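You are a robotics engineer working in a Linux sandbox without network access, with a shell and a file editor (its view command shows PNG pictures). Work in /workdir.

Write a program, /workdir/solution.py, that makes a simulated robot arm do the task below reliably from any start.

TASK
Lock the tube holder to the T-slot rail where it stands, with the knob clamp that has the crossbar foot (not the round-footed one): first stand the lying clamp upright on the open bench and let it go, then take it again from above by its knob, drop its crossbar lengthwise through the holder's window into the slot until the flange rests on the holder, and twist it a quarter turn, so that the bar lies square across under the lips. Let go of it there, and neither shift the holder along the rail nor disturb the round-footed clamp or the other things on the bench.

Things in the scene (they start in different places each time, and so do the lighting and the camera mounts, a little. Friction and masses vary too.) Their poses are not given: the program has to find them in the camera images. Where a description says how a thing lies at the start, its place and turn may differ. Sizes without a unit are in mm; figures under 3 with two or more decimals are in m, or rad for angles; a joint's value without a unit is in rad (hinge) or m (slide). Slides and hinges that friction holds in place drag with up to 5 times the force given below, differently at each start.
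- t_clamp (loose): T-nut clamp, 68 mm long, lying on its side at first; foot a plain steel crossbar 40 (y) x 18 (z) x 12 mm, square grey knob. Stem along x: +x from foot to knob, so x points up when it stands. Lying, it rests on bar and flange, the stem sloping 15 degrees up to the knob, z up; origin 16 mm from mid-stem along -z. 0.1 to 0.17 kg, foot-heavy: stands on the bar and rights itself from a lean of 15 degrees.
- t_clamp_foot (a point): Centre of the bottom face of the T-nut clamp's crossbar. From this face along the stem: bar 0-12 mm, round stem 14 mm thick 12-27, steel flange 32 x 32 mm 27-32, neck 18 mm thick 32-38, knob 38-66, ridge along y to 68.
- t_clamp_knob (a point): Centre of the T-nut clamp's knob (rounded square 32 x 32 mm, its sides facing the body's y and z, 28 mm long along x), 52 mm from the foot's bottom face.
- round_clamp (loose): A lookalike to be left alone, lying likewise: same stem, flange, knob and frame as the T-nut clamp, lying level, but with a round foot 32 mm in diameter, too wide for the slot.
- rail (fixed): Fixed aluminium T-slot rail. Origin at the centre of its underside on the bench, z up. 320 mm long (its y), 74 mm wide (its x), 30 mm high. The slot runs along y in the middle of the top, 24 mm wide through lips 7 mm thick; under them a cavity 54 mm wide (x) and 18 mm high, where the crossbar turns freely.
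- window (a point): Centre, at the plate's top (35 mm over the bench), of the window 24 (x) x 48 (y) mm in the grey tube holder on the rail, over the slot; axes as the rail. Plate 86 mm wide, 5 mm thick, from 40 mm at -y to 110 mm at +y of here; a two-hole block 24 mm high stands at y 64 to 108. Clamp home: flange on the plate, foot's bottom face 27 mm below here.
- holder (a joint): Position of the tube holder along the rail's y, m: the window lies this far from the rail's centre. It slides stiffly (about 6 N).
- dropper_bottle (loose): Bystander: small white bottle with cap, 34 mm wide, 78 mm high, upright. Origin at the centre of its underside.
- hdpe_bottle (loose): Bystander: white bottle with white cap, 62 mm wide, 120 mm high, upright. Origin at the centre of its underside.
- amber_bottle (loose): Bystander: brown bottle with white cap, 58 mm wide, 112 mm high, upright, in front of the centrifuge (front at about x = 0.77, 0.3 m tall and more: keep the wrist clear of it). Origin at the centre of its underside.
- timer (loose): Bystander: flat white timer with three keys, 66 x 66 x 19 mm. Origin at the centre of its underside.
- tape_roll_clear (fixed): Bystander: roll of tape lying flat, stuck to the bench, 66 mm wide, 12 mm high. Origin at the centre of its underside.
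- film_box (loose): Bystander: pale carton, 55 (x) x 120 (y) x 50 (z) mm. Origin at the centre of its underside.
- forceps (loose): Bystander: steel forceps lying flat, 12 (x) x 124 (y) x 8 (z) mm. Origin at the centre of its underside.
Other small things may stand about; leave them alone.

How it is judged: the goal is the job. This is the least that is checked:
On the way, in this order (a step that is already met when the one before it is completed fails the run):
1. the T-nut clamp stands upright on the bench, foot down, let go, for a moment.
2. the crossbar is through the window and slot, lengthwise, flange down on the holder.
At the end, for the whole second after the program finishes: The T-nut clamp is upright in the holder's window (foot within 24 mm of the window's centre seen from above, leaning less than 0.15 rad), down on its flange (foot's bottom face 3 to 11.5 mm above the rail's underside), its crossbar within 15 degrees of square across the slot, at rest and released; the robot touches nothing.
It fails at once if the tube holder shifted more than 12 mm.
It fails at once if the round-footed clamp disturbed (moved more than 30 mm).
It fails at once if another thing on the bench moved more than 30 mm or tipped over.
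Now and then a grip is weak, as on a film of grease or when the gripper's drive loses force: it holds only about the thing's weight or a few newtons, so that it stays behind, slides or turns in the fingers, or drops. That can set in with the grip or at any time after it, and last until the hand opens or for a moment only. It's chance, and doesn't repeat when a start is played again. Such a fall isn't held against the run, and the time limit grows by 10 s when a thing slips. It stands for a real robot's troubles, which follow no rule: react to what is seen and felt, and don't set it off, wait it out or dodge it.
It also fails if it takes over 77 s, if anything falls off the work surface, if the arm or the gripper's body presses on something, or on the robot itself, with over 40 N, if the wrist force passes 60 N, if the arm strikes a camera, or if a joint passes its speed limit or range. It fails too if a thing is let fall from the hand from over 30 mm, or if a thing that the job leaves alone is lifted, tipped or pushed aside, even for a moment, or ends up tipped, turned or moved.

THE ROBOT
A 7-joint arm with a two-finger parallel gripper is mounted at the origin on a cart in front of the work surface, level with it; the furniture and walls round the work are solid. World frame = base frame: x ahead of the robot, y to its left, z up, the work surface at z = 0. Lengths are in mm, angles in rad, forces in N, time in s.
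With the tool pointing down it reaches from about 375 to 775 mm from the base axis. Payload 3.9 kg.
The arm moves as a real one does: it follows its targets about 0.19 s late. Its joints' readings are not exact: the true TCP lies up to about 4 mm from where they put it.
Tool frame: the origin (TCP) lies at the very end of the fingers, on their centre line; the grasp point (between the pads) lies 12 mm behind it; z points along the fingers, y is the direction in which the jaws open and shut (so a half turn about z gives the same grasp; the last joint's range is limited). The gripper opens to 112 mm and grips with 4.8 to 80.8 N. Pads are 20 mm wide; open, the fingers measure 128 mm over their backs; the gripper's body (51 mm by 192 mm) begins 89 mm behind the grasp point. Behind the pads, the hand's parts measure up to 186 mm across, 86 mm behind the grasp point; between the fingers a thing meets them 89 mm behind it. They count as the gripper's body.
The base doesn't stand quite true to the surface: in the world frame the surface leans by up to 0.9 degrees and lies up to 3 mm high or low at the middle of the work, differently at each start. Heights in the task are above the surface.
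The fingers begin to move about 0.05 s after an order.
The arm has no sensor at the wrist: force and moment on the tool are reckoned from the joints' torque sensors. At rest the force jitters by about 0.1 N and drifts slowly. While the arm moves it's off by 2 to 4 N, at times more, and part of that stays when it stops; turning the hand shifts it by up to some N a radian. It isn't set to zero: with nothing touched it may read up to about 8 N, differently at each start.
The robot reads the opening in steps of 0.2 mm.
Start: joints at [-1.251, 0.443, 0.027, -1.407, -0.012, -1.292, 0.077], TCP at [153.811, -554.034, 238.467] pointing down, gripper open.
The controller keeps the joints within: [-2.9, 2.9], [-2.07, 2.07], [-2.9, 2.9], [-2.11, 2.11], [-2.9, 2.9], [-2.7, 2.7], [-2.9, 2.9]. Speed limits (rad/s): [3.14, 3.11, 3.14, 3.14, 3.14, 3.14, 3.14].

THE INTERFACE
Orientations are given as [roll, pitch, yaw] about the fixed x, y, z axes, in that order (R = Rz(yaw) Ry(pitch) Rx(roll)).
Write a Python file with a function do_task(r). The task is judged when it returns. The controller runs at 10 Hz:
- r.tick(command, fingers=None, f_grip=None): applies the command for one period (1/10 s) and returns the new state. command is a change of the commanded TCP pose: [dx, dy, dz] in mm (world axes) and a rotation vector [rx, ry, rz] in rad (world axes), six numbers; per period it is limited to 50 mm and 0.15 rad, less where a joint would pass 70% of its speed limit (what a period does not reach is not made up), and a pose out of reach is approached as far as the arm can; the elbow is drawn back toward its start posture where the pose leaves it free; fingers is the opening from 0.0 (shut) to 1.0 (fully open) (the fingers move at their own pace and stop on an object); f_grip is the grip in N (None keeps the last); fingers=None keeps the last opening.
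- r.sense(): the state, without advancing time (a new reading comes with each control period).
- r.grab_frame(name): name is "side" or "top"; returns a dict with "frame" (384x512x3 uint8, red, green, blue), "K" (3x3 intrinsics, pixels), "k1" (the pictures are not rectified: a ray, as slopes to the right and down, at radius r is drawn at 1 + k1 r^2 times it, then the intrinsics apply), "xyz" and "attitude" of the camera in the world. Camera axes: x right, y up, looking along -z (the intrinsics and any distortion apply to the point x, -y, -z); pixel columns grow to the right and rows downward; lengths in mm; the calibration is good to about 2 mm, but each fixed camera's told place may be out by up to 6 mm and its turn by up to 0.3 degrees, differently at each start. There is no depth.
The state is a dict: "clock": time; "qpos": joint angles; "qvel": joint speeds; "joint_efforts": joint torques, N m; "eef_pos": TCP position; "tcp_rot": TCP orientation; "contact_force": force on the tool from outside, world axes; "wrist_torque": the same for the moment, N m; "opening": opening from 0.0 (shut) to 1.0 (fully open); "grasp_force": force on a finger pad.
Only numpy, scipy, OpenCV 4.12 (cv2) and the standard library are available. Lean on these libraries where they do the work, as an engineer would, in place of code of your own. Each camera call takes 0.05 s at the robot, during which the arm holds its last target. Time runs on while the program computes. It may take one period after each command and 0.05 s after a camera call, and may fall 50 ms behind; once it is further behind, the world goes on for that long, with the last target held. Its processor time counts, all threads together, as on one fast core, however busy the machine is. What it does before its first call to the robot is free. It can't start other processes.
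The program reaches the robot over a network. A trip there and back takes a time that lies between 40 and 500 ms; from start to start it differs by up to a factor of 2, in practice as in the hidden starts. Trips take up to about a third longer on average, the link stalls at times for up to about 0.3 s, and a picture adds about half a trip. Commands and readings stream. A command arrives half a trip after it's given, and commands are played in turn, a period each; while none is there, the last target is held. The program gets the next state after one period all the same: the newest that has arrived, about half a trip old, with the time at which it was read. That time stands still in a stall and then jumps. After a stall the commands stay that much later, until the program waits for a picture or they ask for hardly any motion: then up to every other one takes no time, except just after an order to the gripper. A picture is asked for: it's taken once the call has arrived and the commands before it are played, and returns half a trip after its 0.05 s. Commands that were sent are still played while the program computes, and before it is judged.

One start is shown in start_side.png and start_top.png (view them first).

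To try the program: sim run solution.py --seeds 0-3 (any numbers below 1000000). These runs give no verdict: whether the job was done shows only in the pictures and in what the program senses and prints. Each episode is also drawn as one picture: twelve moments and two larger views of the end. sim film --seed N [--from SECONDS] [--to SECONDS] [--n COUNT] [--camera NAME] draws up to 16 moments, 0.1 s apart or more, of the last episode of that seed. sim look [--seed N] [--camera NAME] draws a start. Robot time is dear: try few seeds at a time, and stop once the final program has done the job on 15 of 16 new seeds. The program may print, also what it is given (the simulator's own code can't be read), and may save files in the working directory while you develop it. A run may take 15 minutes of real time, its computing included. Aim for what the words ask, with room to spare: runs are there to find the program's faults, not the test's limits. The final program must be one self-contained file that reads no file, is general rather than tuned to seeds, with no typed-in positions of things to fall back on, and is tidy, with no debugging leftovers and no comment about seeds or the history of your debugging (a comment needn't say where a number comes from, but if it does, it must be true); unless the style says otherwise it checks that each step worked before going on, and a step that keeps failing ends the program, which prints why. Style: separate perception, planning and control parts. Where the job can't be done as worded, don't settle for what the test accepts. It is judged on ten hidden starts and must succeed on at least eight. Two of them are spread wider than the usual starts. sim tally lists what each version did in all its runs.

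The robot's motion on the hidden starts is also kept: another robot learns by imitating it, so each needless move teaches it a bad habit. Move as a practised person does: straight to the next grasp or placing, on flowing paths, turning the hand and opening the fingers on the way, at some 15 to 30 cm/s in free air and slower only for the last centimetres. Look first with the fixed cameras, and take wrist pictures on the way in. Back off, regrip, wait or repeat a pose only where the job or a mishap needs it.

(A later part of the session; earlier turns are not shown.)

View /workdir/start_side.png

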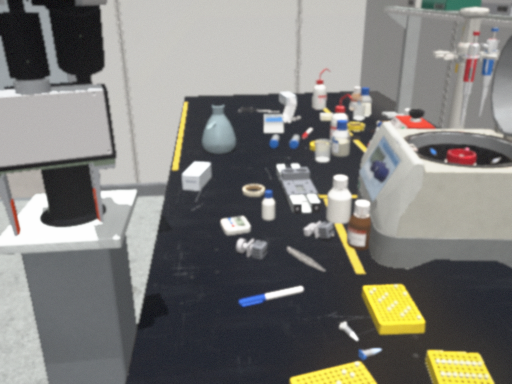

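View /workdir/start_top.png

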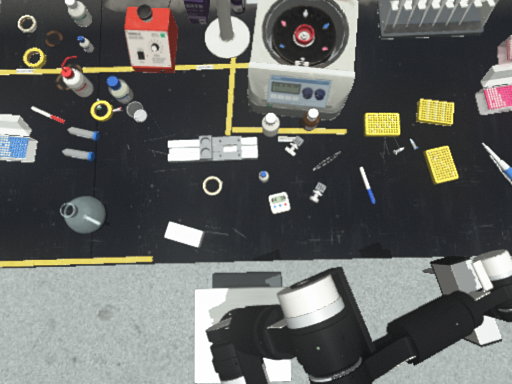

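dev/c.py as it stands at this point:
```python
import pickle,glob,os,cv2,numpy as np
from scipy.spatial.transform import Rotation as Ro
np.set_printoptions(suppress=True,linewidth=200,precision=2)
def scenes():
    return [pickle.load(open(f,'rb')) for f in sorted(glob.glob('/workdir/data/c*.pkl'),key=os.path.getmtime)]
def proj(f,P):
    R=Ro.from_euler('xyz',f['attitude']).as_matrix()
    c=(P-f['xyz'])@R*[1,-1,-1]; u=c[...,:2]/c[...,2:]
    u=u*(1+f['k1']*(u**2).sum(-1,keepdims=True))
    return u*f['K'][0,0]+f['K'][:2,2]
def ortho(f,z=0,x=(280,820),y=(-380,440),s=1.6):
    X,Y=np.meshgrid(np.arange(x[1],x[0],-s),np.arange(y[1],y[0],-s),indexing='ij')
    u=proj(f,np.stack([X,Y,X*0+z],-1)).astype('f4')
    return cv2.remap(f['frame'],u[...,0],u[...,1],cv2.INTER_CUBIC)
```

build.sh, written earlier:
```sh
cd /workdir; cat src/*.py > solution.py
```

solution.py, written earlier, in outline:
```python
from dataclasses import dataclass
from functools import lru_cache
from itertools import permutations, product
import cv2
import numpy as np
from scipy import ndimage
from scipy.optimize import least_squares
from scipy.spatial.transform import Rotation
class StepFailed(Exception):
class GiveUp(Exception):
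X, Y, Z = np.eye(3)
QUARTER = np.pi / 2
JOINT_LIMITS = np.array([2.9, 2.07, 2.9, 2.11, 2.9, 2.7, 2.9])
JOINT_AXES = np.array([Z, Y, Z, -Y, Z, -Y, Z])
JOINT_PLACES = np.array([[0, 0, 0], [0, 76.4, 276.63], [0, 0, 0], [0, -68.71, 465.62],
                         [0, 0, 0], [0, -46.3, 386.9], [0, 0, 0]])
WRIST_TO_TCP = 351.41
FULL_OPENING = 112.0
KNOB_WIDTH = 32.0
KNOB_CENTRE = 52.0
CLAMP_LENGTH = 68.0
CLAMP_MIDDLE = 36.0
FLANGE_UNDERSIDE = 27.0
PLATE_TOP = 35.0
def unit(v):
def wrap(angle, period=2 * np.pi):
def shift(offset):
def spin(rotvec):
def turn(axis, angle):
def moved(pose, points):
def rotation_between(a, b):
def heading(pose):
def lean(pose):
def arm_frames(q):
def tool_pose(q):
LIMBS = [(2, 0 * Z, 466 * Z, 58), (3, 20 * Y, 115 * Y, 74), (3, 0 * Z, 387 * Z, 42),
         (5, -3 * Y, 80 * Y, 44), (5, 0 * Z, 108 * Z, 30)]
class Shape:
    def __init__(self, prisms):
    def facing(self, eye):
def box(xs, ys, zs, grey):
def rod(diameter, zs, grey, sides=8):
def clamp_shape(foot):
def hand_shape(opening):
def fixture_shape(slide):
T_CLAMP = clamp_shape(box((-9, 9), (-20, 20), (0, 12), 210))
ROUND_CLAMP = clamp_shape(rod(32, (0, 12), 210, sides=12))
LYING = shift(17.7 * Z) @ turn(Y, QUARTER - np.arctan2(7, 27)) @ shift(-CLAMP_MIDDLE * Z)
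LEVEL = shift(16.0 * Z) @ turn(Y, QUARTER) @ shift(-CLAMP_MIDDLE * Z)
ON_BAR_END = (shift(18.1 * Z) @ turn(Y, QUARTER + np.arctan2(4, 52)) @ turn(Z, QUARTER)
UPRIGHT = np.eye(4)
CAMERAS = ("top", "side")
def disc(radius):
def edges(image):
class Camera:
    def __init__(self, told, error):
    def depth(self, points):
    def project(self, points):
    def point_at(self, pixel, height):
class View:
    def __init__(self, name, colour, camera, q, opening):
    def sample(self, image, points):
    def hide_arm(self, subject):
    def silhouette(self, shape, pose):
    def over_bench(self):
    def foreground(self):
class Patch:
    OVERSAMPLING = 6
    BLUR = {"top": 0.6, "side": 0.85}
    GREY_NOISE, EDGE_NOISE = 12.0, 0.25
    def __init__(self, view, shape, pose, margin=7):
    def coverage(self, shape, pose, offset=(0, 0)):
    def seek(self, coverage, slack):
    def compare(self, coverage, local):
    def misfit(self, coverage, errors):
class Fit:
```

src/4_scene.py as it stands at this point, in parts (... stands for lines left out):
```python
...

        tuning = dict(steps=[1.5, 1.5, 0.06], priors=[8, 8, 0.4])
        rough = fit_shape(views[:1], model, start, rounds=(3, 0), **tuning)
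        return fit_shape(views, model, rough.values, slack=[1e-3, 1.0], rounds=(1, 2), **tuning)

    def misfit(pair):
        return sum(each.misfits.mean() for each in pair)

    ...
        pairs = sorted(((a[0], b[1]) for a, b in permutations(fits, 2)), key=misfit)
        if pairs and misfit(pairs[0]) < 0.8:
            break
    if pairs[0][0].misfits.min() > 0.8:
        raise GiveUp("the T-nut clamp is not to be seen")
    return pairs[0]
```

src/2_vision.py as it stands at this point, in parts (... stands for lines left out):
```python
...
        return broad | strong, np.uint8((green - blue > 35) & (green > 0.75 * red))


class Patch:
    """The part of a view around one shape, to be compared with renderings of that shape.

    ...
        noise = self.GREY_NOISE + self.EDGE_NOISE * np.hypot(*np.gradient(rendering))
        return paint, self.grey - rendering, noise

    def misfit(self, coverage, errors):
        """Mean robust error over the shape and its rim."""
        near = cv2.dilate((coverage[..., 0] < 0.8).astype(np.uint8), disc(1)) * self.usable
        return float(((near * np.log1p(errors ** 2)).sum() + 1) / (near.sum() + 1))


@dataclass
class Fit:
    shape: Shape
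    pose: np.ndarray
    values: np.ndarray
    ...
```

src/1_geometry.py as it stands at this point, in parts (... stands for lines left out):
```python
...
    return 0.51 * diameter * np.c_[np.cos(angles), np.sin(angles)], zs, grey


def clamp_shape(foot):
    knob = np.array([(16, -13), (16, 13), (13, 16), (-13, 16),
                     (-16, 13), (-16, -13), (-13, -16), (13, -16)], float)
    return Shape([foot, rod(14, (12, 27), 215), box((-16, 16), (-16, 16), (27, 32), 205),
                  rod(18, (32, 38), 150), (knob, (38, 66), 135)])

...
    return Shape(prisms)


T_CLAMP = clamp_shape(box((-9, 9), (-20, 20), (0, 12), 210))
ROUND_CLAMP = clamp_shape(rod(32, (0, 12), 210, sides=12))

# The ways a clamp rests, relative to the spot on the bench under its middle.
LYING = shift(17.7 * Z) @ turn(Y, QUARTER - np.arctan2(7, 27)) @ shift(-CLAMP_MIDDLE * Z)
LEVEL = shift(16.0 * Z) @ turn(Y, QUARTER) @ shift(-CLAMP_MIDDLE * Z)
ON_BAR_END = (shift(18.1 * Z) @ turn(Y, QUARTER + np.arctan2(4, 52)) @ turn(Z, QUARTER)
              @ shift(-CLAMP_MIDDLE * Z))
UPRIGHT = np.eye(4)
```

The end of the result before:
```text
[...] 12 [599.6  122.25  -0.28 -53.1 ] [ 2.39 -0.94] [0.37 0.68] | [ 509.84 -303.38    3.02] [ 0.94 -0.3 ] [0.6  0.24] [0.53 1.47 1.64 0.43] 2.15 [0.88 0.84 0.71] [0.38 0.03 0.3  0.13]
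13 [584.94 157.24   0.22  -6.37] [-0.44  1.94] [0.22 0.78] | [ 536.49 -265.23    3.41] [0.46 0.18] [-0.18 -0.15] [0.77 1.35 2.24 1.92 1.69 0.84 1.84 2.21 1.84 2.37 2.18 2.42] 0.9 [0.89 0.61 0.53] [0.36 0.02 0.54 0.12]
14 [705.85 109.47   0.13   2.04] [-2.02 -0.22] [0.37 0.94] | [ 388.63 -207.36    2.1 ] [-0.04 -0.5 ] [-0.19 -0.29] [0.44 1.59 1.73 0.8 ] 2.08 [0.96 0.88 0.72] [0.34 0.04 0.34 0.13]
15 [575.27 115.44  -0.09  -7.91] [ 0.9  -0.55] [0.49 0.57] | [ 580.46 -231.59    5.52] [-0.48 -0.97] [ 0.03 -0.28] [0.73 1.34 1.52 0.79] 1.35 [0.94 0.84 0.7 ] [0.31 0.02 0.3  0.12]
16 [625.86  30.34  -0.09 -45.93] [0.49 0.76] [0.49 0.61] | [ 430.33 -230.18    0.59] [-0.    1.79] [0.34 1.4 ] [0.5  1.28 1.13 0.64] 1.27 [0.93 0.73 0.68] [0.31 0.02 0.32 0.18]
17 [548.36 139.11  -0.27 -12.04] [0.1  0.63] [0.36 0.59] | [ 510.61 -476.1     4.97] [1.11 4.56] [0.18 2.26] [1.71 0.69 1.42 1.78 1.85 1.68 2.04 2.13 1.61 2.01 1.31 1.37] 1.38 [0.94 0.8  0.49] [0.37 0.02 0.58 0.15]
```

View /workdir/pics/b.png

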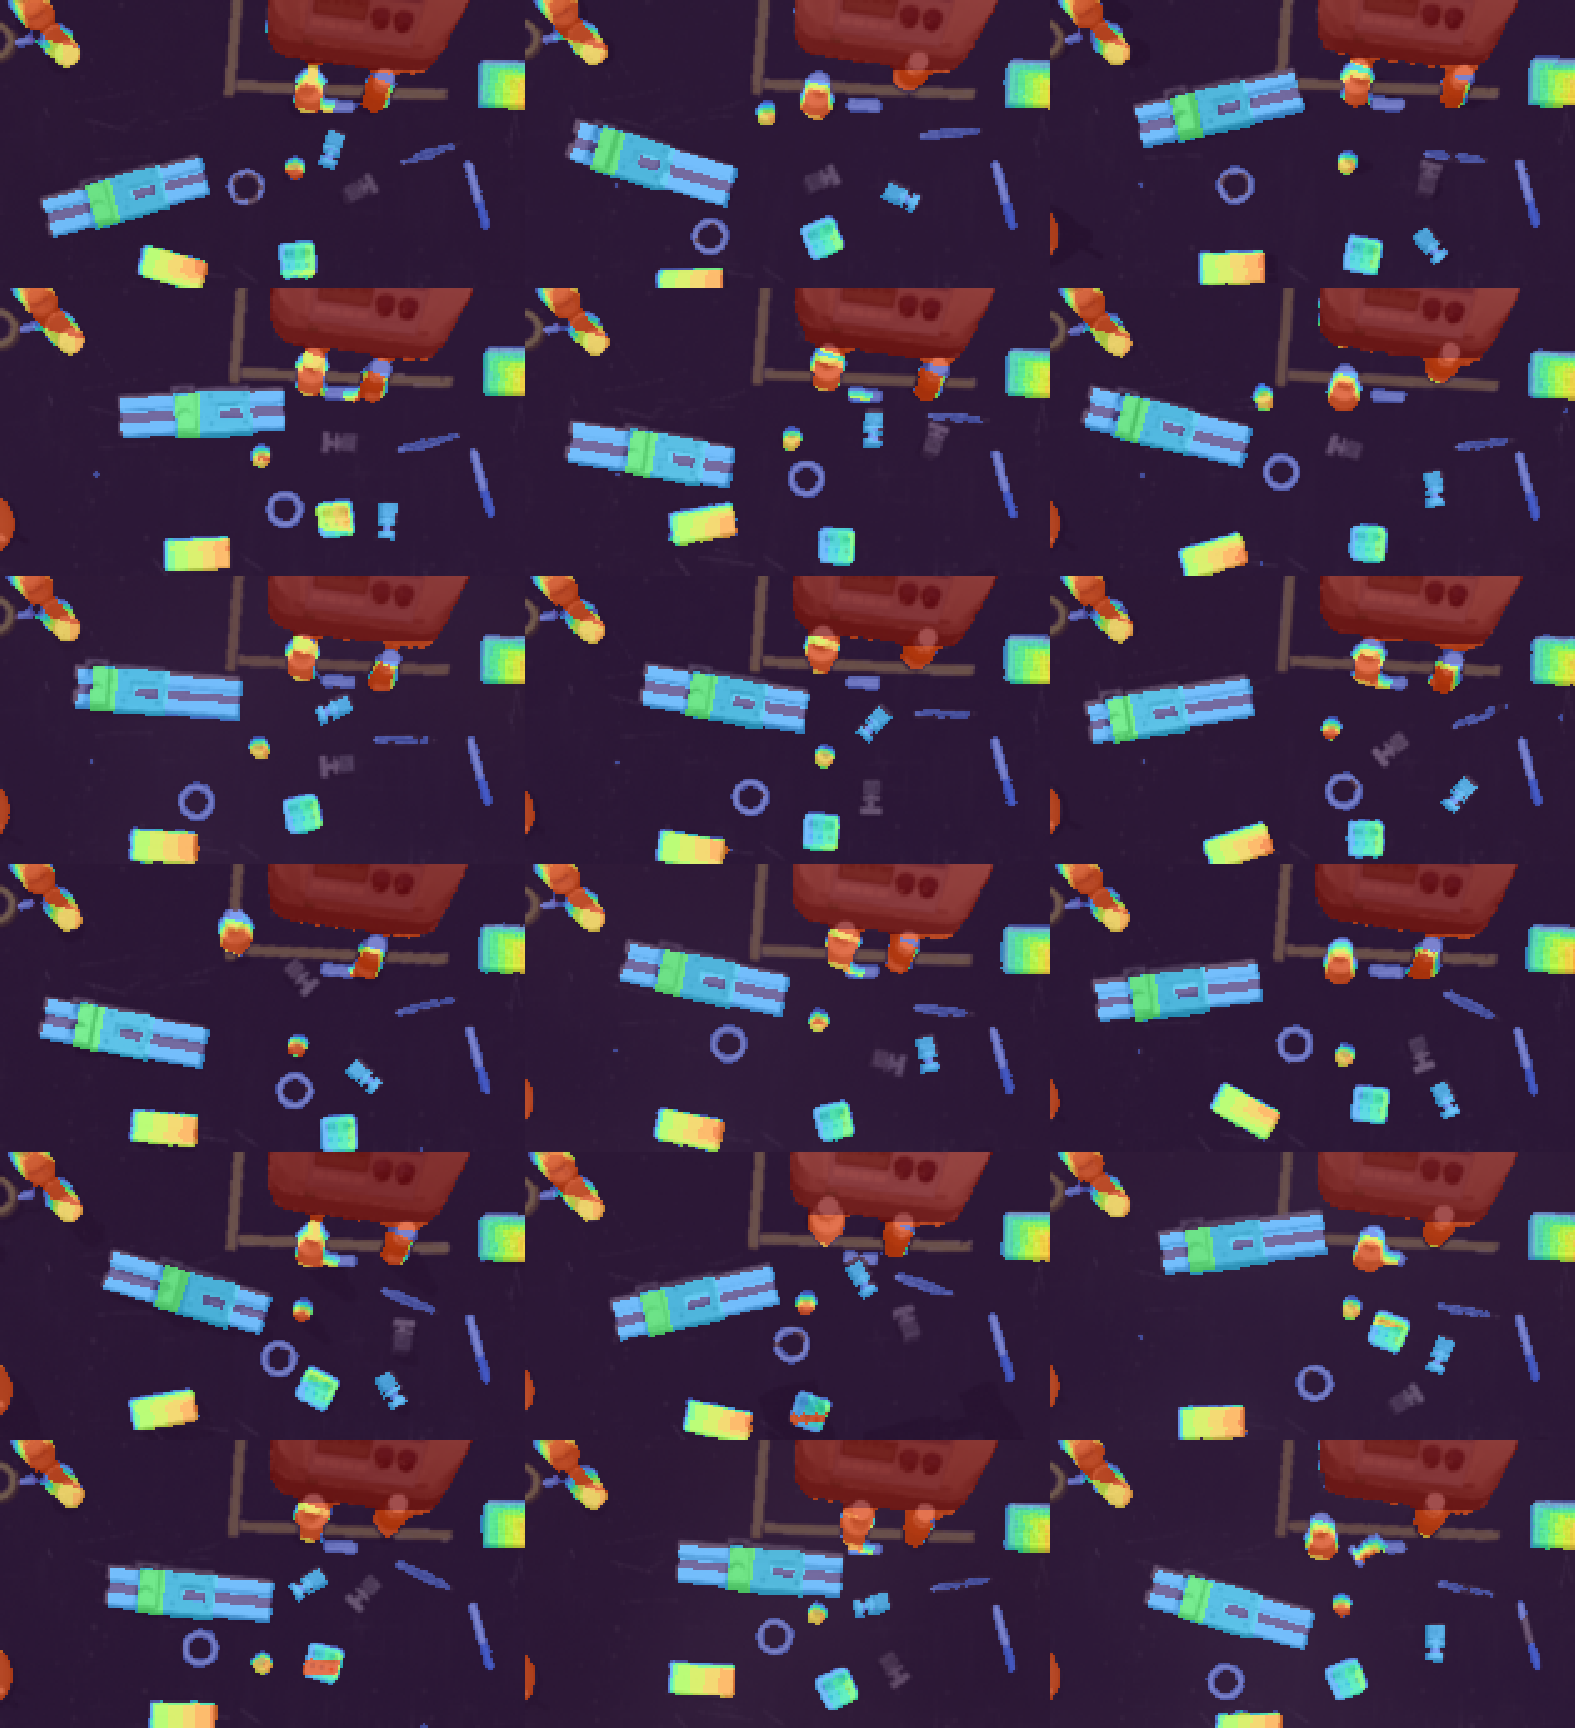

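```bash
cd /workdir; python3 - <<'E'
p='src/2_vision.py';s=open(p).read()
a=s.index('    def misfit');b=s.index('@dataclass')
s=s[:a]+'''    def misfit(self, coverage, errors):
        """Mean robust error over the shape and its rim; implausibly dark faces count too."""
        near = cv2.dilate((coverage[..., 0] < 0.8).astype(np.uint8), disc(1)) * self.usable
        too_dark = 10 * np.clip(0.6 - self.levels / self.expected, 0, None)
        costs = np.log1p(errors ** 2) + coverage[..., 1:] @ too_dark[1:]
        return float(((near * costs).sum() + 1) / (near.sum() + 1))


'''+s[b:]
s=s.replace('''class Patch:''','''    def changes(self):
        """Per pixel, from -1 where the backdrop still shows to 1 where a new thing does."""
        difference = self.grey - self.backdrop
        on_dark = np.clip((difference - 15) / 7, -1, 1)
        on_light = np.clip((np.abs(difference) - 10) / 7, -0.7, 0.4)
        return np.where(self.backdrop < 75, on_dark, on_light) * (self.hidden == 0)


class Patch:''').replace("* red))\n\n\n    def changes","* red))\n\n    def changes")
open(p,'w').write(s)
p='src/1_geometry.py';s=open(p).read()
s=s.replace("def clamp_shape(foot):","def clamp_shape(*lower_parts):").replace("Shape([foot, rod(14, (12, 27), 215), box","Shape([*lower_parts, box")
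s=s.replace("(0, 12), 210))\n","(0, 12), 210), STEM)\n").replace("sides=12))\n","sides=12), STEM)\nCLAMP_HEAD = clamp_shape()\n").replace("T_CLAMP = ","STEM = rod(14, (12, 27), 215)\nT_CLAMP = ")
s=s.replace("UPRIGHT = np.eye(4)\n","UPRIGHT = np.eye(4)\nUPSIDE_DOWN = shift(CLAMP_LENGTH * Z) @ turn(Y, np.pi)\n") if 0 else s
open(p,'w').write(s)
p='src/4_scene.py';s=open(p).read()
s=s.replace("slack=[1e-3, 1.0]","slack=[1e-3, 1.5]").replace("misfits.min() > 0.8","misfits.min() > 1.0")
open(p,'w').write(s)
E
cat > src/5_perception.py <<'E'
class Perception:
    """What is known of the scene, kept up to date from the pictures."""

    def __init__(self, robot):
        self.robot, self.calibration = robot, None
        views = self.take_views()
        calibration = self.calibration
        self.fixture = find_fixture(views, calibration)
        self.window_spot = calibration.add_spot(views, self.fixture, 0 * Z)
        self.recalibrate(views, hand_views=views[1:])
        self.clamp_spot, self.other_spot = (
            calibration.add_spot(views, fit, CLAMP_MIDDLE * Z)
            for fit in find_clamps(views, calibration, self.fixture))
        self.recalibrate(views)
        self.first_views = views
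        self.map_obstacles()
        self.backdrops = [
            cv2.inpaint(np.uint8(view.grey + 0.5),
                        cv2.dilate(view.silhouette(T_CLAMP, self.lying_clamp()), disc(3)),
                        2, cv2.INPAINT_NS).astype(np.float32) for view in views]

    def window(self):
        return self.calibration.spot_pose(self.window_spot)

    def lying_clamp(self):
        return self.calibration.spot_pose(self.clamp_spot)

    def map_obstacles(self):
        for view in self.first_views:
            view.camera = self.calibration.camera(view.name)
        known = [(ROUND_CLAMP, self.calibration.spot_pose(self.other_spot)),
                 (self.fixture.shape, self.window())]
        self.obstacles = Obstacles(self.first_views, self.calibration,
                                   (T_CLAMP, self.lying_clamp()), known)

    def take_views(self):
        shots = {name: (self.robot.grab_frame(name), self.robot.sense()) for name in CAMERAS}
        if self.calibration is None:
            self.calibration = Calibration({name: shot for name, (shot, _) in shots.items()})
        return [View(name, shot["frame"], self.calibration.camera(name),
                     np.asarray(state["qpos"]), state["opening"] * FULL_OPENING)
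                for name, (shot, state) in shots.items()]

    def recalibrate(self, views, hand_views=()):
        for view in hand_views:
            self.calibration.sight_hand(view)
        self.calibration.solve()
        for view in views:
            view.camera = self.calibration.camera(view.name)

    def look(self):
        """Take both pictures, recalibrate on the hand and mask the robot out of them."""
        views = self.take_views()
        self.recalibrate(views, hand_views=views)
        for view, backdrop in zip(views, self.backdrops):
            tool = self.calibration.tool(view.q)
            view.hide_arm(tool[:3, 3])
            view.hidden |= cv2.dilate(view.silhouette(hand_shape(view.opening), tool), disc(1))
            view.backdrop = backdrop * np.median((view.grey[::4, ::4] + 1) / (backdrop[::4, ::4] + 1))
        return views

    def held_clamp(self, views, held):
        """The clamp's pose in the tool frame, where it may have slid or turned from `held`."""
        tool = self.calibration.tool(views[-1].q)
        pads = shift(-10 * Z)
        changes = [view.changes() for view in views]

        def model(values):
            across, out, pitch = values
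            slip = shift([across, 0, out]) @ pads @ turn(Y, pitch) @ np.linalg.inv(pads)
            return T_CLAMP, tool @ slip @ held

        def refine(start):
            return fit_shape(views, model, start, [1.5, 1.5, 0.05], [1.5, 2.5, 0.05], rounds=(2, 3))

        def support(values):
            return overlap(views, changes, *model(values))

        fit = refine([0.0, 0.0, 0.0])
        cores = [change[cv2.erode(view.silhouette(T_CLAMP, fit.pose), disc(1)) > view.hidden]
                 for view, change in zip(views, changes)]
        if sum((core < -0.8).sum() for core in cores) > 3 or np.any(np.abs(fit.values) > [4, 4, 0.12]):
            slips = product([-7, 0, 7], [-8, 0, 8, 16], np.radians(np.arange(-90, 91, 15)))
            slipped = refine(refine(max(slips, key=support)).values)
            fit = max(fit, slipped, key=lambda each: support(each.values))
        return np.linalg.inv(tool) @ fit.pose

    def seated_clamp(self, views, yaw):
        """Whether the clamp's head, turned by `yaw` from the rail, sits down on the holder."""
        changes = [view.changes() for view in views]
        home = self.window() @ turn(Z, yaw) @ shift(-FLANGE_UNDERSIDE * Z)
        rise = max(range(0, 31, 5),
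                   key=lambda z: overlap(views, changes, CLAMP_HEAD, shift(z * Z) @ home))
        fit = fit_shape(views, lambda v: (CLAMP_HEAD, shift(v) @ home), rise * Z,
                        [1.5] * 3, [2, 1, 5], rounds=(2, 3))
        return abs(fit.values[2]) < 5 and overlap(views, changes, CLAMP_HEAD, fit.pose) > 0

    def loose_clamp(self, views, near):
        """The pose of the clamp where it has come to rest, somewhere round the point `near`."""
        changes = [view.changes() for view in views]
        levels = np.arange(15.0, 90.0, 5.0)
        blurred = [cv2.GaussianBlur(change, (0, 0), 3.5) for change in changes]
        seen = np.array([[view.sample(image, BenchGrid.points(self.calibration, level))
                          for view, image in zip(views, blurred)] for level in levels])
        scores = (seen.min(1) + seen.mean(1) - np.linalg.norm(BenchGrid.XY - near[:2], axis=2) / 400
                  - (levels[:, None, None] > self.obstacles.heights + 55))
        level, row, column = np.unravel_index(scores.argmax(), scores.shape)
        xy, height = BenchGrid.XY[row, column], levels[level]

        def support(fit):
            return overlap(views, changes, fit.shape, fit.pose) * np.exp(-fit.misfits.mean())

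        def settle(shape, posture, start):
            def model(v):
                return shape, self.calibration.on_bench(v[:2], v[2]) @ shift(v[3] * Z) @ posture

            return fit_shape(views, model, start, [1.5, 1.5, 0.06, 1.5], [10, 10, 0.5, 10],
                             rounds=(4, 2))

        fits = []
        for posture, span, tries in [(LYING, 360, 2), (ON_BAR_END, 360, 2), (UPRIGHT, 180, 1)]:
            rise = max(0.0, height - moved(posture, 42 * Z)[2])
            turns = np.radians(np.arange(0, span, 20))
            yaw = max(turns, key=lambda each: overlap(
                views, changes, T_CLAMP, self.calibration.on_bench(xy, each) @ shift(rise * Z) @ posture))
            fits += [settle(T_CLAMP, posture, [*xy, yaw + np.pi * i, rise]) for i in range(tries)]
        window = self.window()
        across, along, _ = moved(np.linalg.inv(window), [*xy, height])
        if abs(across) < 12 and abs(along + self.fixture.values[3]) < 160:
            sunk = settle(CLAMP_HEAD, UPRIGHT, [*xy, heading(window), PLATE_TOP - FLANGE_UNDERSIDE])
            if sunk.values[3] < 12:
                fits.append(sunk)
        best = max(fits, key=support)
        if support(best) < 10:
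            raise StepFailed("the clamp is not to be seen")

        # It may lean on something: let it take any attitude if that fits clearly better.
        middle = shift(CLAMP_MIDDLE * Z)
        free = fit_shape(views, lambda v: (best.shape, shift(v[:3]) @ best.pose @ middle @ spin(v[3:])
                                           @ np.linalg.inv(middle)),
                         np.zeros(6), [1.5] * 3 + [0.06] * 3, [8] * 3 + [0.3] * 3, rounds=(3, 3))
        return free.pose if support(free) > 1.15 * support(best) else best.pose


def overlap(views, changes, shape, pose):
    """How much of what has changed in the views the shape covers, less what has not."""
    return sum(change[view.silhouette(shape, pose) > 0].sum() for view, change in zip(views, changes))


E
cat > src/6_planning.py <<'E'
# =============================================================================
# Planning
# =============================================================================

PERIOD = 0.1
TOP_SPEED, TOP_TURN_RATE, TOP_JOINT_RATE = 320.0, 1.35, 1.7
WIDE_OPENING, NARROW_OPENING = 62.0, 46.0
ROOM, TIGHT, LEAST_ROOM = 25.0, 14.0, 4.0
BENCH_HOVER, WINDOW_HOVER = 12.0, 22.0
KNOB_GRASP_HEIGHT = 43.0


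def hand_points(opening):
    """Points on the outside of fingers, gripper body and wrist, in the tool frame."""
    pad, ring = opening / 2, np.arange(8) * np.pi / 4
    half = [*product([-10, 0, 10], [KNOB_WIDTH / 2, pad + 9], [0, -15, -32]),
            *product([-16, 16], [pad + 12], [-52, -70]),
            *product([-20, 0, 20], [pad + 3, pad + 20, pad + 37], [-91]),
            *product([-25.5, 0, 25.5], np.linspace(8, 96, 7), [-101]),
            *product([-25.5, 25.5], np.linspace(10, 96, 5), [-128, -155, -183, -211])]
    wrist = [(radius * np.cos(a), radius * np.sin(a), z)
             for z, radius in [(-255, 30), (-300, 40), (-351, 50)] for a in ring]
    return np.vstack([half, np.multiply(half, [1, -1, 1]), wrist])


def grasp_pose(along, swing, quarters, depth):
    """Tool pose in the clamp's frame.

    The hand is swung off the stem by `swing` about the jaws' axis, which crosses the stem
    `along` from the foot and is turned by `quarters` from the crossbar; the fingertips
    reach `depth` past that axis.
    """
    return (shift(along * Z) @ turn(Z, quarters * QUARTER) @ turn(Y, swing) @ turn(X, np.pi)
            @ shift(depth * Z))


def move_time(start, end):
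    """Duration of one smooth move, whose peak speed is 1.5 times its mean."""
    distance = np.linalg.norm((end - start)[..., :3, 3], axis=-1)
    cosine = ((start[..., :3, :3] * end[..., :3, :3]).sum((-1, -2)) - 1) / 2
    angle = np.arccos(np.clip(cosine, -1, 1))
    return np.maximum(1.5 * np.maximum(distance / TOP_SPEED, angle / TOP_TURN_RATE),
                      0.15 + np.maximum(0.08 * distance ** 0.5, angle ** 0.5))


def trajectory(waypoints, least_times=0.0):
    """One pose a period along smooth moves that overlap, so that the corners are rounded."""
    waypoints = np.array(waypoints)
    durations = np.maximum(move_time(waypoints[:-1], waypoints[1:]), least_times)
    overlaps = 0.6 * np.minimum(durations[:-1], durations[1:])
    starts = np.r_[0, np.cumsum(durations[:-1] - overlaps)]
    times = PERIOD * np.arange(1, np.ceil((starts + durations).max() / PERIOD) + 1)
    poses = np.tile(waypoints[0], (len(times), 1, 1))
    for before, after, start, duration in zip(waypoints, waypoints[1:], starts, durations):
        phase = np.clip((times - start) / duration, 0, 1)[:, None]
        done = phase ** 2 * (3 - 2 * phase)
        poses[:, :3, :3] = spin(done * rotation_between(before, after))[:, :3, :3] @ poses[:, :3, :3]
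        poses[:, :3, 3] += done * (after - before)[:3, 3]
    return poses


def follow(q, goals, rest, steps=10):
    """Postures (steps + 1, n, 7) through which the arm's controller would take q to the goals."""
    postures = [np.broadcast_to(q, (len(goals), 7))]
    drawn_back = 0.08 * np.array([0, 1, 1, 1, 1, 1, 0])
    for remaining in range(steps, 0, -1):
        frames = arm_frames(postures[-1])
        tool = frames[:, 7]
        axes = np.einsum("njab,jb->nja", frames[:, :7, :3, :3], JOINT_AXES)
        levers = (tool[:, None, :3, 3] - frames[:, :7, :3, 3]) / 1000
        transposed = np.concatenate([np.cross(axes, levers), axes], axis=2)
        jacobian = np.swapaxes(transposed, 1, 2)
        wanted = np.c_[(goals - tool)[:, :3, 3] / 1000, rotation_between(tool, goals)] / remaining
        drift = (drawn_back * (rest - postures[-1]))[..., None]
        change = drift + transposed @ np.linalg.solve(jacobian @ transposed + 1e-5 * np.eye(6),
                                                      wanted[..., None] - jacobian @ drift)
        postures.append(postures[-1] + change[..., 0])
    return np.array(postures)


def strain(postures):
    """Cost, in seconds, of each run of postures: its travel, and nearing a limit or full stretch."""
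    margin = np.minimum((JOINT_LIMITS - np.abs(postures)).min(2), -postures[..., 3] - 0.25).min(0)
    steps = np.abs(np.diff(postures, axis=0))
    return (0.15 * steps.sum((0, 2)) + 2 * steps.max((0, 2))
            + 40 * np.clip(0.25 - margin, 0, None) ** 2 + np.where(margin < 0.05, np.inf, 0))


def crowding(room):
    """Cost, in seconds, of passing so close to things."""
    return 12 * np.clip(1 - room / ROOM, 0, None) ** 2 + np.where(room < LEAST_ROOM, np.inf, 0)


@dataclass
class Transfer:
    """Taking the clamp from where it rests and putting it down on the open bench."""
    grasp: np.ndarray       # tool pose in the clamp's frame
    opening: float
    room: float             # round the hand as it grasps
    goal: np.ndarray        # the clamp's pose afterwards
    cost: float


class Planner:
    def __init__(self, perception, rest):
        self.perception, self.calibration, self.rest = perception, perception.calibration, rest

    def room(self, tools, opening):
        return self.perception.obstacles.distance(moved(tools, hand_points(opening))).min(-1)

    def height(self, points):
        return points[..., 2] - self.calibration.bench_height(points[..., :2])

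    def reach(self, q, goals):
        """Cost of moving on to each goal, with the forearm clear of things, and the postures there."""
        postures = follow(q, goals, self.rest)
        frames = arm_frames(postures[-1])
        skin = unit(np.array([d for d in product([-1.0, 0, 1], repeat=3) if any(d)]))
        rooms = [self.perception.obstacles.distance(moved(frames[:, joint], centre + radius * skin))
                 for joint, start, end, radius in LIMBS[2:] for centre in np.linspace(start, end, 3)]
        return strain(postures) + crowding(np.min(rooms, (0, 2))), postures[-1]

    @staticmethod
    def awkwardness(tools):
        """Rough cost of tool poses, from the distance between shoulder and wrist."""
        span = np.linalg.norm(moved(tools, -WRIST_TO_TCP * Z) - JOINT_PLACES[1] * Z, axis=-1)
        excess = np.clip(np.abs(span - 635) - 130, 0, None)
        return (excess / 50) ** 2 + np.where(excess > 72, np.inf, 0)

    def grasps(self, clamp, swings):
        """The roomiest grasp at each swing and turn of the jaws: (cost, pose, opening, room)."""
        styles = [(48, 6, WIDE_OPENING, 0.0), (48, 0, WIDE_OPENING, 0.7), (48, 6, NARROW_OPENING, 1.0),
                  (48, -1, NARROW_OPENING, 1.5), (38, 2, NARROW_OPENING, 1.8),
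                  (55, 2, NARROW_OPENING, 1.8)]
        found = []
        for swing, sign, quarters in product(swings, (1, -1), range(4)):
            tool = clamp @ grasp_pose(48, sign * swing, quarters, 0)
            if tool[2, 2] > -0.45 or abs(tool[2, 1]) > 0.7:
                continue
            options = []
            for along, depth, opening, penalty in styles:
                grasp = grasp_pose(along, sign * swing, quarters, depth)
                room = self.room(clamp @ grasp, opening)
                lowest = self.height(moved(clamp @ grasp, hand_points(opening))).min()
                cost = penalty + crowding(room) + self.awkwardness(clamp @ grasp)
                options.append((cost + max(0.0, 8 - lowest) ** 2, grasp, opening, room))
            found.append(min(options, key=lambda option: option[0]))
        return [option for option in found if option[0] < 30]

    def open_spots(self, clamp):
        """Free places on the bench, in sight and on the way to the window, with their costs."""
        obstacles, window = self.perception.obstacles, self.perception.window()
        places = BenchGrid.points(self.calibration, 0.0)[::3, ::3].reshape(-1, 3)
        radii = np.linalg.norm(places[:, :2], axis=1)
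        places = places[(radii > 410) & (radii < 700) & (places[:, 0] > 380)]
        around = moved(turn(Z, np.arange(8) * np.pi / 4), 25 * X)
        room = obstacles.distance(places[:, None] + around).min(1)
        sight = unit(self.calibration.camera("side").place - places)[:, None]
        line = (places + 20 * Z)[:, None] + sight * np.arange(-60, 280, 10)[:, None]
        blocked = obstacles.distance(line).min(1) < 10
        costs = (np.linalg.norm(places - clamp[:3, 3], axis=1) / 400
                 + np.linalg.norm(places - window[:3, 3], axis=1) / 300
                 + 1.5 * blocked + crowding(room - 15))
        chosen = []
        for index in np.argsort(costs)[:150]:
            apart = np.linalg.norm(places[chosen] - places[index], axis=1) > 40
            if np.isfinite(costs[index]) and apart.all() and len(chosen) < 12:
                chosen.append(index)
        return places[chosen, :2], costs[chosen]

    def transfer(self, q, clamp):
        """Stand the clamp up if a grasp for that has room; else lay it where there is more."""
        standing = self.best_transfer(q, clamp, UPRIGHT, np.radians([0, 20, 30, 40, 50, 60, 70, 78]))
        if standing and standing.room >= 10:
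            return standing
        lying = self.best_transfer(q, clamp, LYING, np.radians([60, 75, 90, 105, 120, 135]))
        if standing and not (lying and lying.cost + 2 < standing.cost):
            return standing
        if not lying:
            raise GiveUp("no grasp on the clamp is within reach and clear of the other things")
        return lying

    def best_transfer(self, q, clamp, posture, swings):
        places, place_costs = self.open_spots(clamp)
        yaws = np.arange(16) * np.pi / 8
        goals = self.calibration.on_bench(places.repeat(len(yaws), 0), np.tile(yaws, len(places)))
        goals = goals @ posture
        to_rail = np.abs(wrap(heading(goals) - heading(self.perception.window()), np.pi))
        goal_costs = place_costs.repeat(len(yaws)) + 0.5 * to_rail
        to_camera = unit(self.calibration.camera("side").place - goals[:, :3, 3])

        options = []
        for cost, grasp, opening, room in self.grasps(clamp, swings):
            tools = goals @ grasp
            tilt = np.arccos(np.clip(-tools[:, 2, 2], -1, 1))
            in_the_way = -(tools[:, :3, 2] * to_camera).sum(1) > 0.88
            costs = (cost + goal_costs + move_time(clamp @ grasp, tools) + self.awkwardness(tools)
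                     + 2 * (tilt - 0.65) ** 2 + 1.0 * in_the_way + np.where(tilt > 1.4, np.inf, 0))
            likely = np.argsort(costs)[:40]
            costs = costs[likely] + crowding(self.room(tools[likely], WIDE_OPENING) - 5)
            options += [Transfer(grasp, opening, room, goals[likely[i]], costs[i])
                        for i in np.argsort(costs)[:10] if np.isfinite(costs[i])]
        if not options:
            return None
        to_grasp, postures = self.reach(q, np.array([clamp @ each.grasp for each in options]))
        to_goal, _ = self.reach(postures, np.array([each.goal @ each.grasp for each in options]))
        for option, extra in zip(options, to_grasp + to_goal):
            option.cost += extra
        best = min(options, key=lambda option: option.cost)
        return best if np.isfinite(best.cost) else None

    def knob_grasp(self, q, clamp):
        """The grasp from above on the standing clamp, with the jaws across the crossbar.

        The first grasp centred the clamp along the bar and this one centres it across, so
        that its place in the hand is known both ways.
        """
        grasps = np.array([grasp_pose(KNOB_GRASP_HEIGHT, 0.0, quarters, 0) for quarters in (1, 3)])
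        costs, postures = self.reach(q, clamp @ grasps)
        costs += [self.locking(posture, grasp)[0] for posture, grasp in zip(postures, grasps)]
        if not np.isfinite(costs.min()):
            raise GiveUp("the arm cannot take the clamp to the window and twist it")
        return grasps[costs.argmin()]

    def locking(self, q, grasp):
        """Cost, the turn (none or a half) at which the bar enters the window, and the twist."""
        entries, twists = np.array(list(product([0, np.pi], [-QUARTER, QUARTER]))).T
        home = self.perception.window() @ shift(-FLANGE_UNDERSIDE * Z)
        entering = follow(q, home @ turn(Z, entries) @ grasp, self.rest)
        sweep = home @ turn(Z, entries + np.linspace(0, 1, 7)[:, None] * twists) @ grasp
        costs = (strain(entering) + strain(follow(entering[-1], sweep[-1], self.rest, steps=5))
                 + crowding(np.maximum(self.room(sweep, KNOB_WIDTH), LEAST_ROOM)).mean(0))
        best = costs.argmin()
        return costs[best], entries[best], twists[best]

    def route(self, start, end, opening, rise, drop, held=None):
        """Waypoints up, over and down to `end`, as low as the things in between allow."""
        points = hand_points(opening)
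        if held is not None:
            points = np.vstack([points, moved(held, T_CLAMP.corners)])

        def room(tools):
            places = moved(tools, points)
            if held is not None:
                # Should the grip weaken, the clamp hangs down from the fingers.
                hanging = tools[:, None, :3, 3] + np.array([15 * X, -15 * X, 15 * Y, -15 * Y]) - 40 * Z
                places = np.concatenate([places, hanging], axis=1)
            return self.perception.obstacles.distance(places).min()

        enough = min(ROOM - 5, room(np.array([start, end])) - 1)
        options = []
        for level in [0, *range(70, 260, 15)]:
            up, down = max(rise, level - start[2, 3]), max(drop, level - end[2, 3])
            waypoints = [shift(lift * Z) @ pose for lift, pose in [(up, start), (down, end)] if lift > 0]
            waypoints.append(end)
            options.append((room(trajectory([start, *waypoints])), waypoints))
            if options[-1][0] >= enough:
                return waypoints
        best_room, waypoints = max(options, key=lambda option: option[0])
        if best_room < LEAST_ROOM:
            raise GiveUp("there is no free path for the hand")
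        return waypoints

    def lookout(self, tool, place):
        """A tool pose from which the arm hides the place from neither camera."""
        bearing = np.arctan2(place[1], place[0]) + 0.5
        yaw = bearing + np.clip(wrap(heading(tool @ turn(X, np.pi)) - bearing), -1.2, 1.2)
        return shift(moved(turn(Z, bearing), [490, 0, 180])) @ turn(Z, yaw) @ turn(X, np.pi)


E
cat > src/7_control.py <<'E'
# =============================================================================
# Control
# =============================================================================

# A light grip lets the clamp slide in the fingers before a bump can overload the stiff arm.
CARRY_GRIP, LIGHT_GRIP, FIRM_GRIP = 22.0, 12.0, 60.0
CREEP_SPEED, TOUCH_FORCE, BUMP_FORCE = 7.0, 4.5, 22.0
TORQUE_ORIGIN = -240 * Z


@dataclass
class Touch:
    q: np.ndarray
    force: np.ndarray
    torque: np.ndarray      # N mm


class Arm:
    """Streams poses to the robot. Poses passed in and out are true ones, not as read."""

    def __init__(self, robot, calibration):
        self.robot, self.calibration = robot, calibration
        self.state = robot.tick(np.zeros(6))
        self.rest = self.q
        self.commanded = tool_pose(self.q)
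        self.holding = False

    @property
    def q(self):
        return np.asarray(self.state["qpos"])

    @property
    def opening(self):
        return self.state["opening"] * FULL_OPENING

    def wrench(self):
        return np.r_[self.state["contact_force"], np.multiply(self.state["wrist_torque"], 1000)]

    def reading_error(self, q):
        """The transform from a true tool pose near posture q to the pose as read."""
        return tool_pose(q) @ np.linalg.inv(self.calibration.tool(q))

    def target(self):
        return np.linalg.inv(self.reading_error(self.q)) @ self.commanded

    def step(self, pose=None, opening=None, grip=None):
        """Command a pose, as read, for one period."""
        pose = self.commanded if pose is None else pose
        change = np.r_[(pose - self.commanded)[:3, 3], rotation_between(self.commanded, pose)]
        fingers = None if opening is None else opening / FULL_OPENING
        self.state, self.commanded = self.robot.tick(change, fingers=fingers, f_grip=grip), pose
        if self.holding and self.opening < KNOB_WIDTH - 6:
            self.holding = False
            raise StepFailed("the clamp slipped out of the fingers")

    def move(self, waypoints, opening=None, grip=None):
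        """Flow through the waypoints; on a bump, go back a little and fail."""
        q, poses, least_times = self.q, [self.commanded], []
        for waypoint in waypoints:
            steps = int(min(10, 4 * move_time(poses[-1], waypoint) + 1))
            postures = follow(q, waypoint[None], self.rest, steps)[:, 0]
            q = postures[-1]
            poses.append(self.reading_error(q) @ waypoint)
            least_times.append(1.5 * steps * np.abs(np.diff(postures, axis=0)).max() / TOP_JOINT_RATE)
        path = trajectory(poses, np.array(least_times))
        forces = [self.wrench()[:3]]
        for i, pose in enumerate(path):
            self.step(pose, *((opening, grip) if i == 0 else ()))
            forces.append(self.wrench()[:3])
            if np.linalg.norm(forces[-1]) > np.linalg.norm(forces[0]) + BUMP_FORCE:
                for earlier in path[max(i - 7, 0):i][::-1][1::2]:
                    self.step(earlier)
                self.settle(resync=True)
                raise StepFailed("the hand bumped into something")

    def settle(self, tolerance=1.5, resync=False):
        """Wait for the arm to catch up; if it stays off, some command was cut short."""
        for waited in range(10):
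            miss = np.linalg.norm(self.state["eef_pos"] - self.commanded[:3, 3])
            if miss < tolerance and waited >= 2 and not resync:
                return
            self.step()
        if resync or miss > 4:
            self.commanded = tool_pose(self.q)

    def creep_down(self, distance, grip):
        """Go down slowly until something is felt, then take the load off again."""
        wrenches, clock, travelled, idle = [self.wrench()], None, 0.0, 0
        while idle < 1:
            fresh, clock = self.state["clock"] != clock, self.state["clock"]
            stride = CREEP_SPEED * PERIOD * fresh
            self.step(shift(-stride * Z) @ self.commanded, grip=None if travelled else grip)
            travelled += stride
            idle += travelled >= distance
            load = self.wrench() - np.median(wrenches[-5:], axis=0)
            if load[2] > TOUCH_FORCE:
                q = self.q
                self.step(shift((self.state["eef_pos"][2] + 0.4 - self.commanded[2, 3]) * Z)
                          @ self.commanded)
                load = max(load, self.wrench() - np.median(wrenches[-5:], axis=0), key=lambda w: w[2])
                return Touch(q, load[:3], load[3:])
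            wrenches.append(self.wrench())
        return None

    def close(self):
        self.step(opening=0.0, grip=CARRY_GRIP)

    def confirm_grasp(self):
        """Wait for the fingers to stop, and check that they have stopped on the knob."""
        self.state = self.robot.sense()
        for _ in range(12):
            if abs(self.opening - KNOB_WIDTH) < 1.5 and self.state["grasp_force"] > 0.3 * CARRY_GRIP:
                break
            self.step()
        if abs(self.opening - KNOB_WIDTH) > 3:
            raise StepFailed(f"the fingers closed to {self.opening:.0f} mm, not on the knob")
        self.holding = True

    def release(self, opening=WIDE_OPENING):
        self.holding = False
        self.step(opening=opening, grip=CARRY_GRIP)
        for _ in range(15):
            if self.opening > KNOB_WIDTH + 4:
                return
            self.step()
        raise GiveUp("the fingers do not open")


class Job:
    ATTEMPTS = 4
    ENTRY_ATTEMPTS = 7

    def __init__(self, robot):
        self.perception = Perception(robot)
        self.calibration = self.perception.calibration
        self.arm = Arm(robot, self.calibration)
        self.planner = Planner(self.perception, self.arm.rest)
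        self.clamp = self.perception.lying_clamp()
        self.untouched, self.has_stood = True, False

    def run(self):
        for attempt in range(self.ATTEMPTS):
            try:
                if attempt:
                    self.find_clamp_again()
                while not self.ready_to_take():
                    self.put_on_open_bench()
                self.lock(self.take_by_knob())
                return
            except StepFailed as failure:
                print(f"Step failed: {failure}.")
        raise GiveUp(f"steps failed in all {self.ATTEMPTS} attempts")

    def ready_to_take(self):
        upright = lean(self.clamp) < 0.2
        self.has_stood |= upright and self.planner.height(self.clamp[:3, 3]) < 3
        return upright and self.has_stood

    def travel(self, end, opening, rise, drop, held=None):
        waypoints = self.planner.route(self.arm.target(), end, opening, rise, drop, held)
        self.arm.move(waypoints, opening if held is None else None)
        self.arm.settle()

    def rise_to_clear(self):
        """How far the empty hand must go up for its fingertips to pass over the clamp."""
        top = moved(self.clamp, T_CLAMP.corners)[:, 2].max()
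        return max(0.0, top + 8 - self.arm.target()[2, 3])

    def review_clamp(self):
        """Look; while the clamp lies as at the start, the better calibration places it better."""
        self.perception.look()
        if self.untouched:
            self.clamp = self.perception.lying_clamp()

    def held_pose(self):
        """The clamp in the tool frame, once the jaws have centred it and squared it up."""
        held = np.linalg.inv(self.calibration.tool(self.arm.q)) @ self.clamp
        face = held[:3, np.abs(held[1, :2]).argmax()]
        knob = moved(held, KNOB_CENTRE * Z)
        squaring = spin(np.cross(face * np.sign(face[1]), Y))
        return shift(knob * [1, 0, 1]) @ squaring @ shift(-knob) @ held

    def put_on_open_bench(self):
        arm = self.arm
        plan = self.planner.transfer(arm.q, self.clamp)
        if self.untouched and (plan.room < TIGHT or plan.opening < WIDE_OPENING):
            # Too little room for the cameras' first estimate: check on the hand on the way in.
            self.travel(shift(45 * Z) @ self.clamp @ plan.grasp, plan.opening, 0, 20)
            self.review_clamp()
            arm.move([self.clamp @ plan.grasp])
            arm.settle()
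        else:
            self.travel(self.clamp @ plan.grasp, plan.opening, self.rise_to_clear(), 60)
        arm.close()
        self.review_clamp()
        self.untouched = False
        arm.confirm_grasp()

        held = self.held_pose()
        hover = shift(BENCH_HOVER * Z) @ plan.goal @ np.linalg.inv(held)
        self.travel(hover, KNOB_WIDTH, 45, 10, held)
        held = self.perception.held_clamp(self.perception.look(), held)
        self.set_down(plan.goal, held)

    def set_down(self, goal, held):
        arm = self.arm
        for _ in range(2):
            if np.linalg.norm(rotation_between(arm.target() @ held, goal)) < 0.2:
                break
            print("The clamp has turned in the fingers; turning the hand to suit.")
            goal = self.planner.replacement(arm.q, goal, held)
            self.travel(shift(BENCH_HOVER * Z) @ goal @ np.linalg.inv(held), KNOB_WIDTH, 10, 10, held)
            held = self.perception.held_clamp(self.perception.look(), held)
        corners = moved(goal, T_CLAMP.corners)
        goal = shift(-self.planner.height(corners).min() * Z) @ goal
        arm.move([shift(3 * Z) @ goal @ np.linalg.inv(held)], grip=LIGHT_GRIP)
        touch = arm.creep_down(11, LIGHT_GRIP)
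        self.clamp = self.calibration.tool(arm.q) @ held
        arm.release()
        if touch is None:
            raise StepFailed("the clamp was not felt to meet the bench")
        if lean(goal) < 0.2:
            self.calibration.add_touch(touch.q, held[:3, 3])
            self.clamp = self.calibration.on_bench(self.clamp[:2, 3], heading(self.clamp))

    def take_by_knob(self):
        grasp = self.planner.knob_grasp(self.arm.q, self.clamp)
        self.travel(self.clamp @ grasp, WIDE_OPENING, self.rise_to_clear(), 35)
        self.arm.close()
        self.arm.confirm_grasp()
        return self.held_pose()

    def lock(self, held):
        arm = self.arm
        _, entry, twist = self.planner.locking(arm.q, np.linalg.inv(held))
        foot = moved(np.linalg.inv(self.perception.window()), self.clamp[:3, 3])
        if np.linalg.norm(foot + FLANGE_UNDERSIDE * Z) > 12:
            self.insert(held, entry)

        seated = arm.target() @ held
        twist -= wrap(heading(seated) - heading(self.perception.window()), np.pi)
        arm.move([seated @ shift(0.6 * Z) @ turn(Z, twist) @ np.linalg.inv(held)], grip=LIGHT_GRIP)
        arm.settle(tolerance=4.0)
        bar = heading(self.calibration.tool(arm.q) @ held) - heading(self.perception.window())
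        if abs(wrap(bar - QUARTER, np.pi)) > 0.12 or abs(arm.opening - KNOB_WIDTH) > 2.5:
            arm.release()
            raise GiveUp("the crossbar did not turn square to the slot")
        arm.release()
        arm.move([shift(50 * Z) @ arm.target()])
        arm.settle()
        if not self.perception.seated_clamp(self.perception.look(), QUARTER):
            raise StepFailed("the clamp is not seated in the window")

    def insert(self, held, entry):
        """Lower the crossbar through window and slot until the flange rests on the holder."""
        arm, aim = self.arm, np.zeros(2)

        def tool_for(height):
            return self.perception.window() @ shift([*aim, height]) @ turn(Z, entry) @ np.linalg.inv(held)

        self.travel(tool_for(WINDOW_HOVER), KNOB_WIDTH, 45, 0, held)
        held = self.check_slip(held)
        for _ in range(self.ENTRY_ATTEMPTS):
            arm.move([tool_for(3)], grip=LIGHT_GRIP)
            touch = arm.creep_down(7.5, FIRM_GRIP)
            if touch is None:
                break
            print("The crossbar met the window's rim; moving away from it.")
            aim -= [2.0, 3.0] * np.clip(self.contact_point(touch, held) / [7, 15], -1, 1)
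            arm.move([shift(2 * Z) @ arm.target()])
        else:
            raise StepFailed("the crossbar does not go through the window")
        arm.move([tool_for(2.5 - FLANGE_UNDERSIDE)], grip=LIGHT_GRIP)
        touch = arm.creep_down(9, LIGHT_GRIP)
        if touch is None and not self.perception.seated_clamp(self.perception.look(), 0.0):
            raise StepFailed("the flange did not come down on the holder")

    def check_slip(self, held):
        """Look at the clamp in the hand; the grasps place it better, unless it has slipped."""
        seen = self.perception.held_clamp(self.perception.look(), held)
        slid = seen[2, 3] - held[2, 3]
        if abs(slid) < 2:
            return held
        print(f"The clamp has slid {slid:.0f} mm in the fingers.")
        return shift(slid * Z) @ held

    def contact_point(self, touch, held):
        """Where a touch bears on the foot: across and along the rail from the foot's centre."""
        tool = self.calibration.tool(touch.q)
        lever = moved(tool, held[:3, 3]) - moved(tool, TORQUE_ORIGIN)
        about_foot = touch.torque - np.cross(lever, touch.force)
        return (np.cross(Z, about_foot) / touch.force[2]) @ self.perception.window()[:3, :2]

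    def find_clamp_again(self):
        arm = self.arm
        arm.settle()
        near = arm.target()[:3, 3]
        arm.release(NARROW_OPENING)
        self.untouched = False
        self.travel(self.planner.lookout(arm.target(), near), WIDE_OPENING, 40, 0)
        self.clamp = self.perception.loose_clamp(self.perception.look(), near)


def do_task(r):
    try:
        Job(r).run()
        print("The clamp is locked in the holder's window.")
    except GiveUp as reason:
        print(f"Stopped: {reason}.")
E
sh dev/build.sh
cat > dev/pl.py <<'E'
import sys;sys.path.insert(0,'/workdir')
from c import *
import time,solution as S
from solution import *
class R:
    def __init__(s,d):s.d=d
    def grab_frame(s,n):return s.d[n][0]
    def sense(s):return s.d['s']
if __name__=='__main__':
  for k,d in enumerate(scenes()):
    t=[time.time()];P=Perception(R(d));t.append(time.time());q=d['s']['qpos'];pl=Planner(P,q);c=P.lying_clamp()
    T=pl.transfer(q,c);t.append(time.time())
    a,b=c@T.grasp,T.goal@T.grasp
    _,q1=pl.reach(q,a[None]);_,q2=pl.reach(q1,b[None])
    w=pl.route(tool_pose(q),a,T.opening,0,60);w2=pl.route(a,shift(12*Z)@b,32,45,10,np.linalg.inv(T.grasp));t.append(time.time())
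    g=pl.knob_grasp(q2[0],T.goal);t.append(time.time())
    print(k,c[:2,3].round(),'tilt',np.degrees(np.arccos([-a[2,2],-b[2,2]])).round(),'op',T.opening,'room %.0f cost %.1f'%(T.room,T.cost),'up' if lean(T.goal)<.2 else 'LAY',T.goal[:2,3].round(),'rot %.0f'%np.degrees(np.linalg.norm(rotation_between(a,b))),'z',round(w[-2][2,3]),round(w2[-2][2,3]),q1[0].round(1),q2[0].round(1),np.diff(t),len(P.calibration.hand_sightings))
E
export OPENBLAS_NUM_THREADS=1; python3 dev/pl.py
```

```text
0 [ 522. -245.] tilt [ 3. 78.] op 62.0 room 25 cost 6.3 up [ 495. -200.] rot 101 z 73 67 [-0.4  0.6  0.1 -1.8 -0.1 -0.8  0.8] [-1.3  1.1  0.4 -1.8  1.  -1.2  0.5] [0.94 0.05 0.01 0.01] 1
1 [ 537. -120.] tilt [ 3. 78.] op 62.0 room 25 cost 8.3 up [555. -65.] rot 79 z 75 69 [-0.2  0.6  0.2 -1.8 -0.1 -0.7  1.1] [-0.9  1.2  0.5 -1.2  0.6 -1.6  0.8] [0.87 0.07 0.01 0.01] 1
2 [ 555. -262.] tilt [ 6. 69.] op 62.0 room 40 cost 5.7 up [465.  10.] rot 83 z 73 69 [-0.6  0.6  0.2 -1.8 -0.2 -0.6  0. ] [ 0.1  1.3  0.3 -0.9 -0.4 -2.2  0. ] [0.86 0.06 0.01 0.01] 1
3 [ 576. -147.] tilt [56. 20.] op 46.0 room 18 cost 7.6 up [ 585. -140.] rot 80 z 81 75 [-0.9  1.1  0.4 -1.1  0.5 -1.5  0.9] [ 0.2  0.7 -0.3 -1.8 -0.3 -0.6  1.4] [0.79 0.06 0.01 0.01] 1
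4 [ 610. -326.] tilt [25. 50.] op 62.0 room 40 cost 5.9 up [435.  10.] rot 75 z 72 70 [-0.6  0.6  0.1 -1.9 -0.1 -0.2 -0. ] [-0.2  1.   0.3 -1.3  0.1 -1.7  0.4] [0.82 0.06 0.01 0.01] 1
5 [577. -60.] tilt [45. 30.] op 62.0 room 38 cost 5.1 up [585. -50.] rot 77 z 78 66 [-0.8  0.8  0.3 -1.6  0.7 -1.   0.9] [ 0.5  0.9 -0.4 -1.6 -0.3 -0.9  2. ] [0.8  0.07 0.01 0.01] 1
6 [ 504. -142.] tilt [55. 20.] op 62.0 room 33 cost 5.2 up [630. -50.] rot 95 z 80 66 [-0.9  1.1  0.3 -1.2  0.4 -1.6  0.8] [ 0.1  0.6 -0.  -1.8 -0.3 -0.4  0.7] [0.79 0.07 0.01 0.01] 1
7 [ 414. -191.] tilt [ 5. 71.] op 62.0 room 25 cost 8.1 up [ 540. -275.] rot 86 z 74 66 [-0.1  0.7 -0.2 -1.7  0.2 -0.8  2.7] [-1.4  1.1  0.7 -1.6  0.7 -1.   0.9] [0.82 0.06 0.01 0.01] 1
8 [ 522. -158.] tilt [25. 50.] op 62.0 room 25 cost 5.8 up [630.  25.] rot 77 z 76 190 [-0.6  0.9  0.3 -1.2  0.  -1.4  0.6] [ 0.9  1.1 -0.6 -1.6 -0.5 -0.7  2.1] [0.86 0.06 0.01 0.01] 1
9 [ 634. -122.] tilt [ 6. 70.] op 46.0 room 10 cost 16.0 up [660. -50.] rot 111 z 77 100 [-0.3  0.8  0.5 -1.4 -0.5 -1.1 -0.5] [ 1.2  1.8 -1.2 -1.7  1.1 -0.1  0.8] [0.83 0.05 0.01 0.01] 1
10 [ 483. -255.] tilt [25. 50.] op 62.0 room 40 cost 6.2 up [ 555. -215.] rot 81 z 75 66 [-0.3  0.6  0.3 -1.9 -0.9 -0.9 -0.7] [-1.4  0.8  0.9 -1.9  0.4 -0.7 -1.9] [0.85 0.06 0.01 0.01] 1
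11 [ 478. -250.] tilt [25. 50.] op 62.0 room 34 cost 5.7 up [ 585. -185.] rot 79 z 77 67 [-0.4  0.9  0.3 -1.4 -0.5 -1.3 -0.3] [-1.4  0.8  1.  -1.9  0.4 -0.6 -1.8] [0.83 0.06 0.01 0.01] 1
12 [ 550. -307.] tilt [16. 60.] op 62.0 room 40 cost 6.0 up [465.  40.] rot 80 z 75 115 [-0.7  0.6  0.3 -1.9 -0.1 -0.4 -0.3] [ 0.1  1.2  0.3 -1.  -0.3 -2.   0. ] [0.87 0.05 0.01 0.01] 1
13 [ 574. -255.] tilt [16. 60.] op 62.0 room 40 cost 5.6 up [450.  55.] rot 76 z 75 100 [-0.8  0.6  0.4 -1.9 -0.  -0.5 -0.7] [ 0.2  1.2  0.2 -1.1 -0.2 -2.   0. ] [0.98 0.06 0.01 0.01] 1
Traceback (most recent call last):
  File "/workdir/dev/pl.py", line 16, in <module>
    g=pl.knob_grasp(q2[0],T.goal);t.append(time.time())
  File "/workdir/solution.py", line 1098, in knob_grasp
    raise GiveUp("the arm cannot take the clamp to the window and twist it")
solution.GiveUp: the arm cannot take the clamp to the window and twist it
```

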